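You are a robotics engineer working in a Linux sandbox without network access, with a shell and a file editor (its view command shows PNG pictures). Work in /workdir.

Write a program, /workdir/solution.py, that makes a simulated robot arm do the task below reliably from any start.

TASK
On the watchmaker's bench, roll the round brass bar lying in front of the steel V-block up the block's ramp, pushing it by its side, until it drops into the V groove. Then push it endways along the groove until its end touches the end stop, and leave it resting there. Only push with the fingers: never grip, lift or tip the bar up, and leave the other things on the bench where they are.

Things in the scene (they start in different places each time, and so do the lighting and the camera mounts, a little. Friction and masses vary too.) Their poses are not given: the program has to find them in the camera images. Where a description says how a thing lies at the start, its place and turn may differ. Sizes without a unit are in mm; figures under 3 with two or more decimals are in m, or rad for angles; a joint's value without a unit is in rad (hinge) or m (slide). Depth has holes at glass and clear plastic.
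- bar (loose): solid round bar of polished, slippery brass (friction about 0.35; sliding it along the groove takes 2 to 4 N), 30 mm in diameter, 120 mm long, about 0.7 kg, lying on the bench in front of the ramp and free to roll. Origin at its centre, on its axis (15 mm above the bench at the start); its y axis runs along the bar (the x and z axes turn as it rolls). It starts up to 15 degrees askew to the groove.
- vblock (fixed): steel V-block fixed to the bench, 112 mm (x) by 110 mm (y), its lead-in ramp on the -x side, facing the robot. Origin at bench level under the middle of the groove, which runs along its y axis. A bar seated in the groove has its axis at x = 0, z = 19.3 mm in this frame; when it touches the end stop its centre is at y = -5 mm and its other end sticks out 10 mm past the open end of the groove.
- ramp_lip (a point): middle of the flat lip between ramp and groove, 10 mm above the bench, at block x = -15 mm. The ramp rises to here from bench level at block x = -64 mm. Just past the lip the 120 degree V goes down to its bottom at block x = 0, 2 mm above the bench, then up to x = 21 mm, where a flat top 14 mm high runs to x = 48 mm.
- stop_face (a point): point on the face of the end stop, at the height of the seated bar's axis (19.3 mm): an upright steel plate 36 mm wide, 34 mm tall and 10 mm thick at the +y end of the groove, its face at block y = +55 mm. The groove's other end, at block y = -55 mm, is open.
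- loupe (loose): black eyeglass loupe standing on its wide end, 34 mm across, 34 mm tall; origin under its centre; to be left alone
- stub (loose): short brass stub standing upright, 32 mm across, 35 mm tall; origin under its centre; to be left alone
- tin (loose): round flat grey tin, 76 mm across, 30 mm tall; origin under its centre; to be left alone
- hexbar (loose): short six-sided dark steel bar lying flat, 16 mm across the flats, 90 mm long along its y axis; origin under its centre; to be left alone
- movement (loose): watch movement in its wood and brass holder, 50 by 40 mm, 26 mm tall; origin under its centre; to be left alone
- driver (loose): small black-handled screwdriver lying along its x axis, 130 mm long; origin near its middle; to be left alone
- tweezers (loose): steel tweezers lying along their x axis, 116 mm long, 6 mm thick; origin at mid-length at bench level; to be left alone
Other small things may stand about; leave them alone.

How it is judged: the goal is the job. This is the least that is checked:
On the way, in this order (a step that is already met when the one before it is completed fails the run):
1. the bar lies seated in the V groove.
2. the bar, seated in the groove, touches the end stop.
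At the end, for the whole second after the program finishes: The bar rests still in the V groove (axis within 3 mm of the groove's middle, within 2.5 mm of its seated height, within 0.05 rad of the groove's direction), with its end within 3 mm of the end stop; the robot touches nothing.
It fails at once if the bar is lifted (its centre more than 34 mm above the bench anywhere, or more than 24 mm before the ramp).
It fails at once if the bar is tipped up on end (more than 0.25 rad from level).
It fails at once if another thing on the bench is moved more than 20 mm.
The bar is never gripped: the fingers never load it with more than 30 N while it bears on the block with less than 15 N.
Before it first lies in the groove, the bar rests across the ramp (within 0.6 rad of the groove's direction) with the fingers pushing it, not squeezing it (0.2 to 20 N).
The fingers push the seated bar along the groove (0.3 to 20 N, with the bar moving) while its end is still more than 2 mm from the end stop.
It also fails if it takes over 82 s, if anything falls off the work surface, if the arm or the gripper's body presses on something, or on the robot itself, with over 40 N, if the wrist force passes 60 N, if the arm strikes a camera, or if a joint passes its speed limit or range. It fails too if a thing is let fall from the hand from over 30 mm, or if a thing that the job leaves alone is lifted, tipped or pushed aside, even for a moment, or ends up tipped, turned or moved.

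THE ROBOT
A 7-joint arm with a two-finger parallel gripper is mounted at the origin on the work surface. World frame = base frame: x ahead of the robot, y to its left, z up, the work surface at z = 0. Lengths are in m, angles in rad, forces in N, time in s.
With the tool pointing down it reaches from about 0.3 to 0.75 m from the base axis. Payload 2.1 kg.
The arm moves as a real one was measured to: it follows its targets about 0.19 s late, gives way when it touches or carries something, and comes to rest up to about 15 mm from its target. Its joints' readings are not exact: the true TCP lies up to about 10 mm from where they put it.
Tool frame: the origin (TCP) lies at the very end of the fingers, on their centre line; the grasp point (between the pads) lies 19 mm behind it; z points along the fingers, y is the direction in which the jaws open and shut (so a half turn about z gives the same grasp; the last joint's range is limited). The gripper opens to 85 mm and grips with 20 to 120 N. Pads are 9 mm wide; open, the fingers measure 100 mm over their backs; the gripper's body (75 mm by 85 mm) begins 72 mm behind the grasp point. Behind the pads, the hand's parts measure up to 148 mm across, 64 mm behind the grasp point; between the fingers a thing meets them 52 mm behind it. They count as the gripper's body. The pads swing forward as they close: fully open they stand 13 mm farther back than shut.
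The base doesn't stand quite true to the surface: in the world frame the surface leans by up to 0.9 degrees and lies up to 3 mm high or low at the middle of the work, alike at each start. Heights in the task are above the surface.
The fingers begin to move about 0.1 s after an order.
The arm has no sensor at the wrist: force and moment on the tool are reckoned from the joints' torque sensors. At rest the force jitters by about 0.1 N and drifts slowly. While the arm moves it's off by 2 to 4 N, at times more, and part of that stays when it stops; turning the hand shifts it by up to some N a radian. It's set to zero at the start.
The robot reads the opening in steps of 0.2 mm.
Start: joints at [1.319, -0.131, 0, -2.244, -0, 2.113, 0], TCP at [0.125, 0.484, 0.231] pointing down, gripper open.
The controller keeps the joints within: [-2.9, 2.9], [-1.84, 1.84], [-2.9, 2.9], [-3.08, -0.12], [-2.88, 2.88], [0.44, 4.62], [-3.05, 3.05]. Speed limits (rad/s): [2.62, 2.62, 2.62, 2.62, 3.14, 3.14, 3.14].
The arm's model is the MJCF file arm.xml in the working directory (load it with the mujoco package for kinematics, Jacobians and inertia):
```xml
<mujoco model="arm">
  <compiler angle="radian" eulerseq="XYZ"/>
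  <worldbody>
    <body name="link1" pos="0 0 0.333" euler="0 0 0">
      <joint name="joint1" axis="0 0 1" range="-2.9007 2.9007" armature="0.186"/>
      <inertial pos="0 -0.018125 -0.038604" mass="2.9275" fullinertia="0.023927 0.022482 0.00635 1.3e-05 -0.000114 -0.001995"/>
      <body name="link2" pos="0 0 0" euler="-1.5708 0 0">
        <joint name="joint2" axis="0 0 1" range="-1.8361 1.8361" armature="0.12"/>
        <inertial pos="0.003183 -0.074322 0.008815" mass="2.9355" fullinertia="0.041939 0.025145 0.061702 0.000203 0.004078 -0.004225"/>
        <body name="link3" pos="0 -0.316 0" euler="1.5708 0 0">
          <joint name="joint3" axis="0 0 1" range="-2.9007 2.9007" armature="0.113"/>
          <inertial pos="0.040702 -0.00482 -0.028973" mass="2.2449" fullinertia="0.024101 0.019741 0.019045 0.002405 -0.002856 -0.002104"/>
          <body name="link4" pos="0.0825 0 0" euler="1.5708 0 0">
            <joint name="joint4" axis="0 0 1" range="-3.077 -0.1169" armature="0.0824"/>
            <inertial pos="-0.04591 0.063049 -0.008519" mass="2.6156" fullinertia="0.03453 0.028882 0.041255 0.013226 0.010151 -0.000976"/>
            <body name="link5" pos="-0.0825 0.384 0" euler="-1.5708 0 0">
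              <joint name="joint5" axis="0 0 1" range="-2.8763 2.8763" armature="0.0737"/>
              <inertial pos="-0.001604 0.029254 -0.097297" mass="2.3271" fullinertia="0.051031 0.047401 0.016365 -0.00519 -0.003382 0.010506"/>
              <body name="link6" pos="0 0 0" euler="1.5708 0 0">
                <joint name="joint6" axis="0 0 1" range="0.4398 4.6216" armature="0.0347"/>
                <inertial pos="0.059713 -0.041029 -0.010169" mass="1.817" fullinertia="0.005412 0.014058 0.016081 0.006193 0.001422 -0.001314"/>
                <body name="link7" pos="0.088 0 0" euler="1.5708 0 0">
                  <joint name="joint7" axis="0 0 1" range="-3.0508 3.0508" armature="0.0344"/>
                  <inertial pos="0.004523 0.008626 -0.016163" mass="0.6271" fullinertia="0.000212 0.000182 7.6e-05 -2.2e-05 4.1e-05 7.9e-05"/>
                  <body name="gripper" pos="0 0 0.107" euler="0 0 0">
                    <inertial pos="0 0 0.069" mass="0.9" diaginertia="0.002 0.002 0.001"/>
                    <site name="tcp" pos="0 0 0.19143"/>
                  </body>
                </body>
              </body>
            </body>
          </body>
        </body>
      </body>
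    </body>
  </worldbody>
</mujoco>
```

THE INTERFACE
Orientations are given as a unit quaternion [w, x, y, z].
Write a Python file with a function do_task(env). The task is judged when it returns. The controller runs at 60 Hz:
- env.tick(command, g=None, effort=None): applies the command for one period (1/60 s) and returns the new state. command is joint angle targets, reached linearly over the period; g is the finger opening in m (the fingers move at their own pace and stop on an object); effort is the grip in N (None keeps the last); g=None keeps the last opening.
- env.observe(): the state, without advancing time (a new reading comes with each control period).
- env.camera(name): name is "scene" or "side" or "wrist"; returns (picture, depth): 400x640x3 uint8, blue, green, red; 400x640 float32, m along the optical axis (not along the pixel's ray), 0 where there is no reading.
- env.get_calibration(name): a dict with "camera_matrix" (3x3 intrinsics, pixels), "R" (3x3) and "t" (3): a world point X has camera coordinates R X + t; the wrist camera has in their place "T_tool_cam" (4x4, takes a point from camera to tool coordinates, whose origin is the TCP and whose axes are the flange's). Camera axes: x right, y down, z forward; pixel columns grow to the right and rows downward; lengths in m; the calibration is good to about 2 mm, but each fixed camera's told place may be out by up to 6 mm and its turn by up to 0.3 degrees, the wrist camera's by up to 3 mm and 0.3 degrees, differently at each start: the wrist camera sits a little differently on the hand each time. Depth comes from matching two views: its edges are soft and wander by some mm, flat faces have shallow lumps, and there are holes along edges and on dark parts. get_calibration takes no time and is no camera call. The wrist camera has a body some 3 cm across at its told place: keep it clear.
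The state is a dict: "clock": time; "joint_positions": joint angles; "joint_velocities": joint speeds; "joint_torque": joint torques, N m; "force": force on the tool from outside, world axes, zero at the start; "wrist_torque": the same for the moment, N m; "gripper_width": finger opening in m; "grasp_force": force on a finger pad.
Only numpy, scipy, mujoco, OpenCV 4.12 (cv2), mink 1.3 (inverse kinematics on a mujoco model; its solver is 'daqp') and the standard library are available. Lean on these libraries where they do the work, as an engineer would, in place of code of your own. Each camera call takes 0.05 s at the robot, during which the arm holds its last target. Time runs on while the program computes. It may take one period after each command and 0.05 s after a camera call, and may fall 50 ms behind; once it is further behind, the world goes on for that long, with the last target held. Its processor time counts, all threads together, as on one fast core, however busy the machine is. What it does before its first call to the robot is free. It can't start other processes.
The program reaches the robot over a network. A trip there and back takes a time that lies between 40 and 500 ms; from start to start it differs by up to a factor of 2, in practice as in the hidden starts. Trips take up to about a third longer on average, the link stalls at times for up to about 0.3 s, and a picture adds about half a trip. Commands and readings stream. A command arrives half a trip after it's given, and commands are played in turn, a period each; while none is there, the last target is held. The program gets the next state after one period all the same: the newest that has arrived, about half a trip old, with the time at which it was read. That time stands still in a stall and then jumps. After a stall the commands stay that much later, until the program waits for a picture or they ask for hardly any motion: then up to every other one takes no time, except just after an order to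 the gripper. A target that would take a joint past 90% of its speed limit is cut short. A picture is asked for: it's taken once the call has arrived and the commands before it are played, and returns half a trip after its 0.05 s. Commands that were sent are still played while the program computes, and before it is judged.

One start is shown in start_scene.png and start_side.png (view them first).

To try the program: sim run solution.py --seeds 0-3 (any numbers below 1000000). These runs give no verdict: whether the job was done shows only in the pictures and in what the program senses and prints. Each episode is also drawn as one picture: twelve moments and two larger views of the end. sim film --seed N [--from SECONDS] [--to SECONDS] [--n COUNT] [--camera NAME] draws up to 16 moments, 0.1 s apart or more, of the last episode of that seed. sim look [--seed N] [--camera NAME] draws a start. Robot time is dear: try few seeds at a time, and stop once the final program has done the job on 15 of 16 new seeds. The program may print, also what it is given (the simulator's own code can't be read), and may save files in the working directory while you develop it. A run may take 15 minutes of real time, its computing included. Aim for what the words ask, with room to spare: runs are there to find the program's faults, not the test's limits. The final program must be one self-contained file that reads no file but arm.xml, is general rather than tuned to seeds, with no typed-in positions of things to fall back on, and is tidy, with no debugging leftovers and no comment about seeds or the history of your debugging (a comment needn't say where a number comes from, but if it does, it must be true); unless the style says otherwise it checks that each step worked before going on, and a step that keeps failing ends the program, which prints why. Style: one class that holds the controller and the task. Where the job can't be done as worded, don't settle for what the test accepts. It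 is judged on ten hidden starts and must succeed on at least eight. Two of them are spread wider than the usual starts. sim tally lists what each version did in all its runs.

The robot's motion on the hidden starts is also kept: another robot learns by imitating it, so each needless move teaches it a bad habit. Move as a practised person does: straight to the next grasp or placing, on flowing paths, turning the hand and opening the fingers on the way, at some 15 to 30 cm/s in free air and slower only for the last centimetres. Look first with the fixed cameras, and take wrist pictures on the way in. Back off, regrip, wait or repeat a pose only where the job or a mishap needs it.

View /workdir/start_scene.png

View /workdir/start_side.png

```bash
cd /workdir; ls -la; sim --help; nproc; python -V
```

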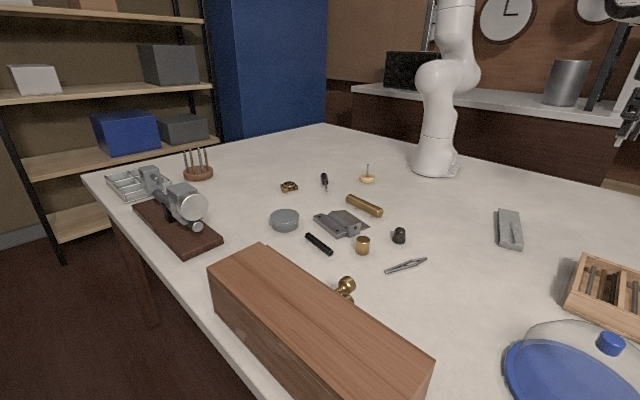

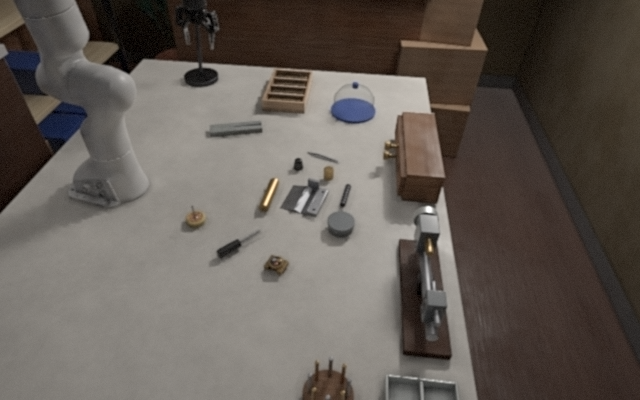

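```text
total 700
drwxr-xr-x  3 agent agent   4096 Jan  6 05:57 .
drwxr-xr-x 23 root  root    4096 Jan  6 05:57 ..
-rw-r--r--  1 agent agent   2520 Jan  1  1970 arm.xml
drwxr-xr-x  2 agent agent   4096 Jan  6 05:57 pics
-rw-r--r--  1 agent agent 370353 Jan  1  1970 start_scene.png
-rw-r--r--  1 agent agent 324526 Jan  1  1970 start_side.png
usage: sim [-h] {run,look,film,tally} ...

positional arguments:
  {run,look,film,tally}

options:
  -h, --help            show this help message and exit
4
Python 3.13.15
```

```bash
cd /workdir; sim run --help; sim look --help; sim film --help; sim tally; ls pics; pip list 2>/dev/null
cat > grab.py <<'E'
import numpy as np, pickle, time, os
def do_task(env):
    d={}
    d['s0']=env.observe()
    for n in ['scene','side','wrist']:
        d[n]=env.camera(n); d[n+'_cal']=env.get_calibration(n)
        print(n, env.observe()['clock'])
    print(d['s0']); print([d[n+'_cal'] for n in ['scene','side','wrist']])
    os.makedirs('data',exist_ok=True)
    pickle.dump(d,open('data/g_%d.pkl'%(time.time()*1000),'wb'))
E
sim run grab.py --seeds 0-3; ls data pics
```

```text
usage: sim run [-h] [--seeds SEEDS] [--film] program

positional arguments:
  program

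options:
  -h, --help     show this help message and exit
  --seeds SEEDS
  --film
usage: sim look [-h] [--seed SEED] [--camera CAMERA]

options:
  -h, --help       show this help message and exit
  --seed SEED
  --camera CAMERA
usage: sim film [-h] [--seed SEED] [--from START] [--to STOP] [--n N]
                [--camera CAMERA]

options:
  -h, --help       show this help message and exit
  --seed SEED
  --from START
  --to STOP
  --n N
  --camera CAMERA
no runs yet
seed 0: ran (2.63 s)
  peaks (forces smoothed over 0.04 s; joint_speed as a share of its limit): {'wrist_N': 0.04, 'joint_speed': 0.0}
  printed:
    scene 0.2667
    side 0.775
    wrist 1.1833
    {'clock': 0.0, 'joint_positions': array([ 1.31899454e+00, -1.28917946e-01,  1.03087865e-05, -2.24334744e+00,
           -2.19045326e-07,  2.11241866e+00,  1.02166316e-05]), 'joint_velocities': array([-2.58340681e-03, -1.11932773e-03, -2.08392310e-03,  3.45718035e-05,
            1.22453964e-03,  4.32204223e-03,  3.64571684e-04]), 'joint_torque': array([-1.49629552e-01, -2.64775443e+01, -2.79177715e-01,  2.33039839e+01,
            6.82657652e-01,  2.42848989e+00,  1.98330539e-02]), 'force': array([0., 0., 0.]), 'wrist_torque': array([-0.00184689, -0.00119464, -0.00277802]), 'grasp_force': 0.0, 'gripper_width': 0.085374}
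    [{'camera_matrix': array([[301.38588879,   0.        , 318.73893793],
           [  0.        , 301.38588879, 199.37597315],
           [  0.        ,   0.        ,   1.        ]]), 'R': array([[-0.70059208,  0.71350319,  0.0091615 ],
           [ 0.32487356,  0.33037351, -0.88617747],
           [-0.63531717, -0.61787259, -0.46325538]]), 't': array([ 0.43043916, -0.13237086,  1.16086657])}, {'camera_matrix': array([[429.14720195,   0.        , 315.08844716],
           [  0.        , 429.14720195, 203.29842427],
           [  0.        ,   0.        ,   1.        ]]), 'R': array([[ 0.99058336,  0.13690585, -0.00118156],
           [ 0.09266514, -0.67678244, -0.73032781],
           [-0.1007858 ,  0.72334108, -0.68309582]]), 't': array([-0.55775788, -0.06753959,  1.27271557])}, {'camera_matrix': array([[320.69299909,   0.        , 321.31054806],
           [  0.        , 320.69299909, 197.59996805],
           [  0.        ,   0.        ,   1.        ]]), 'T_tool_cam': array([[-9.73321214e-04,  9.67871752e-01,  2.51442488e-01,
            -6.97519727e-02],
           [-9.99999216e-01, -7.44006973e-04, -1.00705780e-03,
             7.77897686e-03],
           [-7.87627833e-04, -2.51443271e-01,  9.67871717e-01,
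            -1.72131739e-01],
           [ 0.00000000e+00,  0.00000000e+00,  0.00000000e+00,
             1.00000000e+00]])}]
seed 1: ran (2.51 s)
  peaks (forces smoothed over 0.04 s; joint_speed as a share of its limit): {'wrist_N': 0.04, 'joint_speed': 0.0}
  printed:
    scene 0.275
    side 0.7083
    wrist 1.0833
    {'clock': 0.0, 'joint_positions': array([ 1.31900109e+00, -1.28911937e-01,  1.16477359e-06, -2.24335396e+00,
            1.63316457e-06,  2.11243600e+00, -2.74332380e-06]), 'joint_velocities': array([-0.00221176, -0.00017547,  0.00276499,  0.00223324,  0.00154357,
            0.00239288,  0.0010927 ]), 'joint_torque': array([-1.49112991e-01, -2.64737006e+01, -2.77329908e-01,  2.33085594e+01,
            6.86081572e-01,  2.42996614e+00,  1.97728719e-02]), 'force': array([0., 0., 0.]), 'wrist_torque': array([ 0.00274137, -0.00627214,  0.00185568]), 'grasp_force': 0.0, 'gripper_width': 0.085374}
    [{'camera_matrix': array([[301.38588879,   0.        , 318.73893793],
           [  0.        , 301.38588879, 199.37597315],
           [  0.        ,   0.        ,   1.        ]]), 'R': array([[-0.67585327,  0.73699896,  0.00740853],
           [ 0.32086783,  0.30326629, -0.89725882],
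           [-0.66352557, -0.60403815, -0.44144278]]), 't': array([ 0.41168207, -0.13968595,  1.14772883])}, {'camera_matrix': array([[429.14720195,   0.        , 315.08844716],
           [  0.        , 429.14720195, 203.29842427],
           [  0.        ,   0.        ,   1.        ]]), 'R': array([[ 0.9932398 ,  0.11249355, -0.02863377],
           [ 0.05735678, -0.69006224, -0.7214737 ],
           [-0.10092022,  0.71495406, -0.69184955]]), 't': array([-0.5596976 , -0.0420466 ,  1.27208867])}, {'camera_matrix': array([[320.69299909,   0.        , 321.31054806],
           [  0.        , 320.69299909, 197.59996805],
           [  0.        ,   0.        ,   1.        ]]), 'T_tool_cam': array([[-9.73321214e-04,  9.67871752e-01,  2.51442488e-01,
            -6.97517605e-02],
           [-9.99999216e-01, -7.44006973e-04, -1.00705780e-03,
             7.77686037e-03],
           [-7.87627833e-04, -2.51443271e-01,  9.67871717e-01,
            -1.72132979e-01],
           [ 0.00000000e+00,  0.00000000e+00,  0.00000000e+00,
             1.00000000e+00]])}]
seed 2: ran (2.42 s)
  peaks (forces smoothed over 0.04 s; joint_speed as a share of its limit): {'wrist_N': 0.04, 'joint_speed': 0.0}
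  printed:
    scene 0.2583
    side 0.6083
    wrist 1.0083
    {'clock': 0.0, 'joint_positions': array([ 1.31900992e+00, -1.28911713e-01,  5.38182946e-06, -2.24334805e+00,
           -5.50045522e-06,  2.11244126e+00,  1.62637799e-06]), 'joint_velocities': array([ 0.00154243,  0.00083857,  0.00154401, -0.00181828,  0.00122982,
            0.00109608,  0.00030708]), 'joint_torque': array([-1.49698894e-01, -2.64772287e+01, -2.83074623e-01,  2.33039420e+01,
            6.83710675e-01,  2.42875075e+00,  1.56754833e-02]), 'force': array([0., 0., 0.]), 'wrist_torque': array([ 0.00069041,  0.00360189, -0.00196172]), 'grasp_force': 0.0, 'gripper_width': 0.085374}
    [{'camera_matrix': array([[301.38588879,   0.        , 318.73893793],
           [  0.        , 301.38588879, 199.37597315],
           [  0.        ,   0.        ,   1.        ]]), 'R': array([[-0.69991185,  0.71388174, -0.02227693],
           [ 0.33322751,  0.29880133, -0.89424672],
           [-0.63173003, -0.63331717, -0.44701962]]), 't': array([ 0.45141713, -0.14481525,  1.16676766])}, {'camera_matrix': array([[429.14720195,   0.        , 315.08844716],
           [  0.        , 429.14720195, 203.29842427],
           [  0.        ,   0.        ,   1.        ]]), 'R': array([[ 0.99194153,  0.12664393,  0.0036479 ],
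           [ 0.0926953 , -0.70580847, -0.70231189],
           [-0.08636882,  0.69699048, -0.71186003]]), 't': array([-0.57038303, -0.077593  ,  1.27539606])}, {'camera_matrix': array([[320.69299909,   0.        , 321.31054806],
           [  0.        , 320.69299909, 197.59996805],
           [  0.        ,   0.        ,   1.        ]]), 'T_tool_cam': array([[-9.73321214e-04,  9.67871752e-01,  2.51442488e-01,
            -6.97509026e-02],
           [-9.99999216e-01, -7.44006973e-04, -1.00705780e-03,
             7.77088241e-03],
           [-7.87627833e-04, -2.51443271e-01,  9.67871717e-01,
            -1.72136086e-01],
           [ 0.00000000e+00,  0.00000000e+00,  0.00000000e+00,
             1.00000000e+00]])}]
seed 3: ran (2.37 s)
  peaks (forces smoothed over 0.04 s; joint_speed as a share of its limit): {'wrist_N': 0.04, 'joint_speed': 0.0}
  printed:
    scene 0.25
    side 0.6167
    wrist 0.9583
    {'clock': 0.0, 'joint_positions': array([ 1.31900356e+00, -1.28912892e-01, -1.16704379e-06, -2.24334879e+00,
            1.04578954e-05,  2.11243255e+00,  3.69391742e-06]), 'joint_velocities': array([ 2.15791733e-04,  1.34017190e-03, -4.80629914e-04, -1.22653281e-03,
           -1.49402180e-06, -1.08268133e-03, -2.43553224e-05]), 'joint_torque': array([-1.45796535e-01, -2.64755873e+01, -2.81067869e-01,  2.33004317e+01,
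            6.83610746e-01,  2.43098173e+00,  2.05750688e-02]), 'force': array([0., 0., 0.]), 'wrist_torque': array([-0.0018245 , -0.00253639, -0.00387858]), 'grasp_force': 0.0, 'gripper_width': 0.085374}
    [{'camera_matrix': array([[301.38588879,   0.        , 318.73893793],
           [  0.        , 301.38588879, 199.37597315],
           [  0.        ,   0.        ,   1.        ]]), 'R': array([[-0.69282991,  0.72106632, -0.00707624],
           [ 0.33146887,  0.30974321, -0.891172  ],
           [-0.6404023 , -0.61977617, -0.4536104 ]]), 't': array([ 0.44480708, -0.14288572,  1.16330977])}, {'camera_matrix': array([[429.14720195,   0.        , 315.08844716],
           [  0.        , 429.14720195, 203.29842427],
           [  0.        ,   0.        ,   1.        ]]), 'R': array([[ 9.91256580e-01,  1.31946183e-01, -7.72864941e-04],
           [ 9.07855768e-02, -6.86261242e-01, -7.21667158e-01],
           [-9.57516144e-02,  7.15287154e-01, -6.92239782e-01]]), 't': array([-0.54584688, -0.06305201,  1.25103646])}, {'camera_matrix': array([[320.69299909,   0.        , 321.31054806],
           [  0.        , 320.69299909, 197.59996805],
           [  0.        ,   0.        ,   1.        ]]), 'T_tool_cam': array([[-9.73321214e-04,  9.67871752e-01,  2.51442488e-01,
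            -6.97510195e-02],
           [-9.99999216e-01, -7.44006973e-04, -1.00705780e-03,
             7.77642948e-03],
           [-7.87627833e-04, -2.51443271e-01,  9.67871717e-01,
            -1.72132279e-01],
           [ 0.00000000e+00,  0.00000000e+00,  0.00000000e+00,
             1.00000000e+00]])}]
4 run
data:
g_1799215103440.pkl
g_1799215103698.pkl
g_1799215103760.pkl
g_1799215103883.pkl

pics:
```

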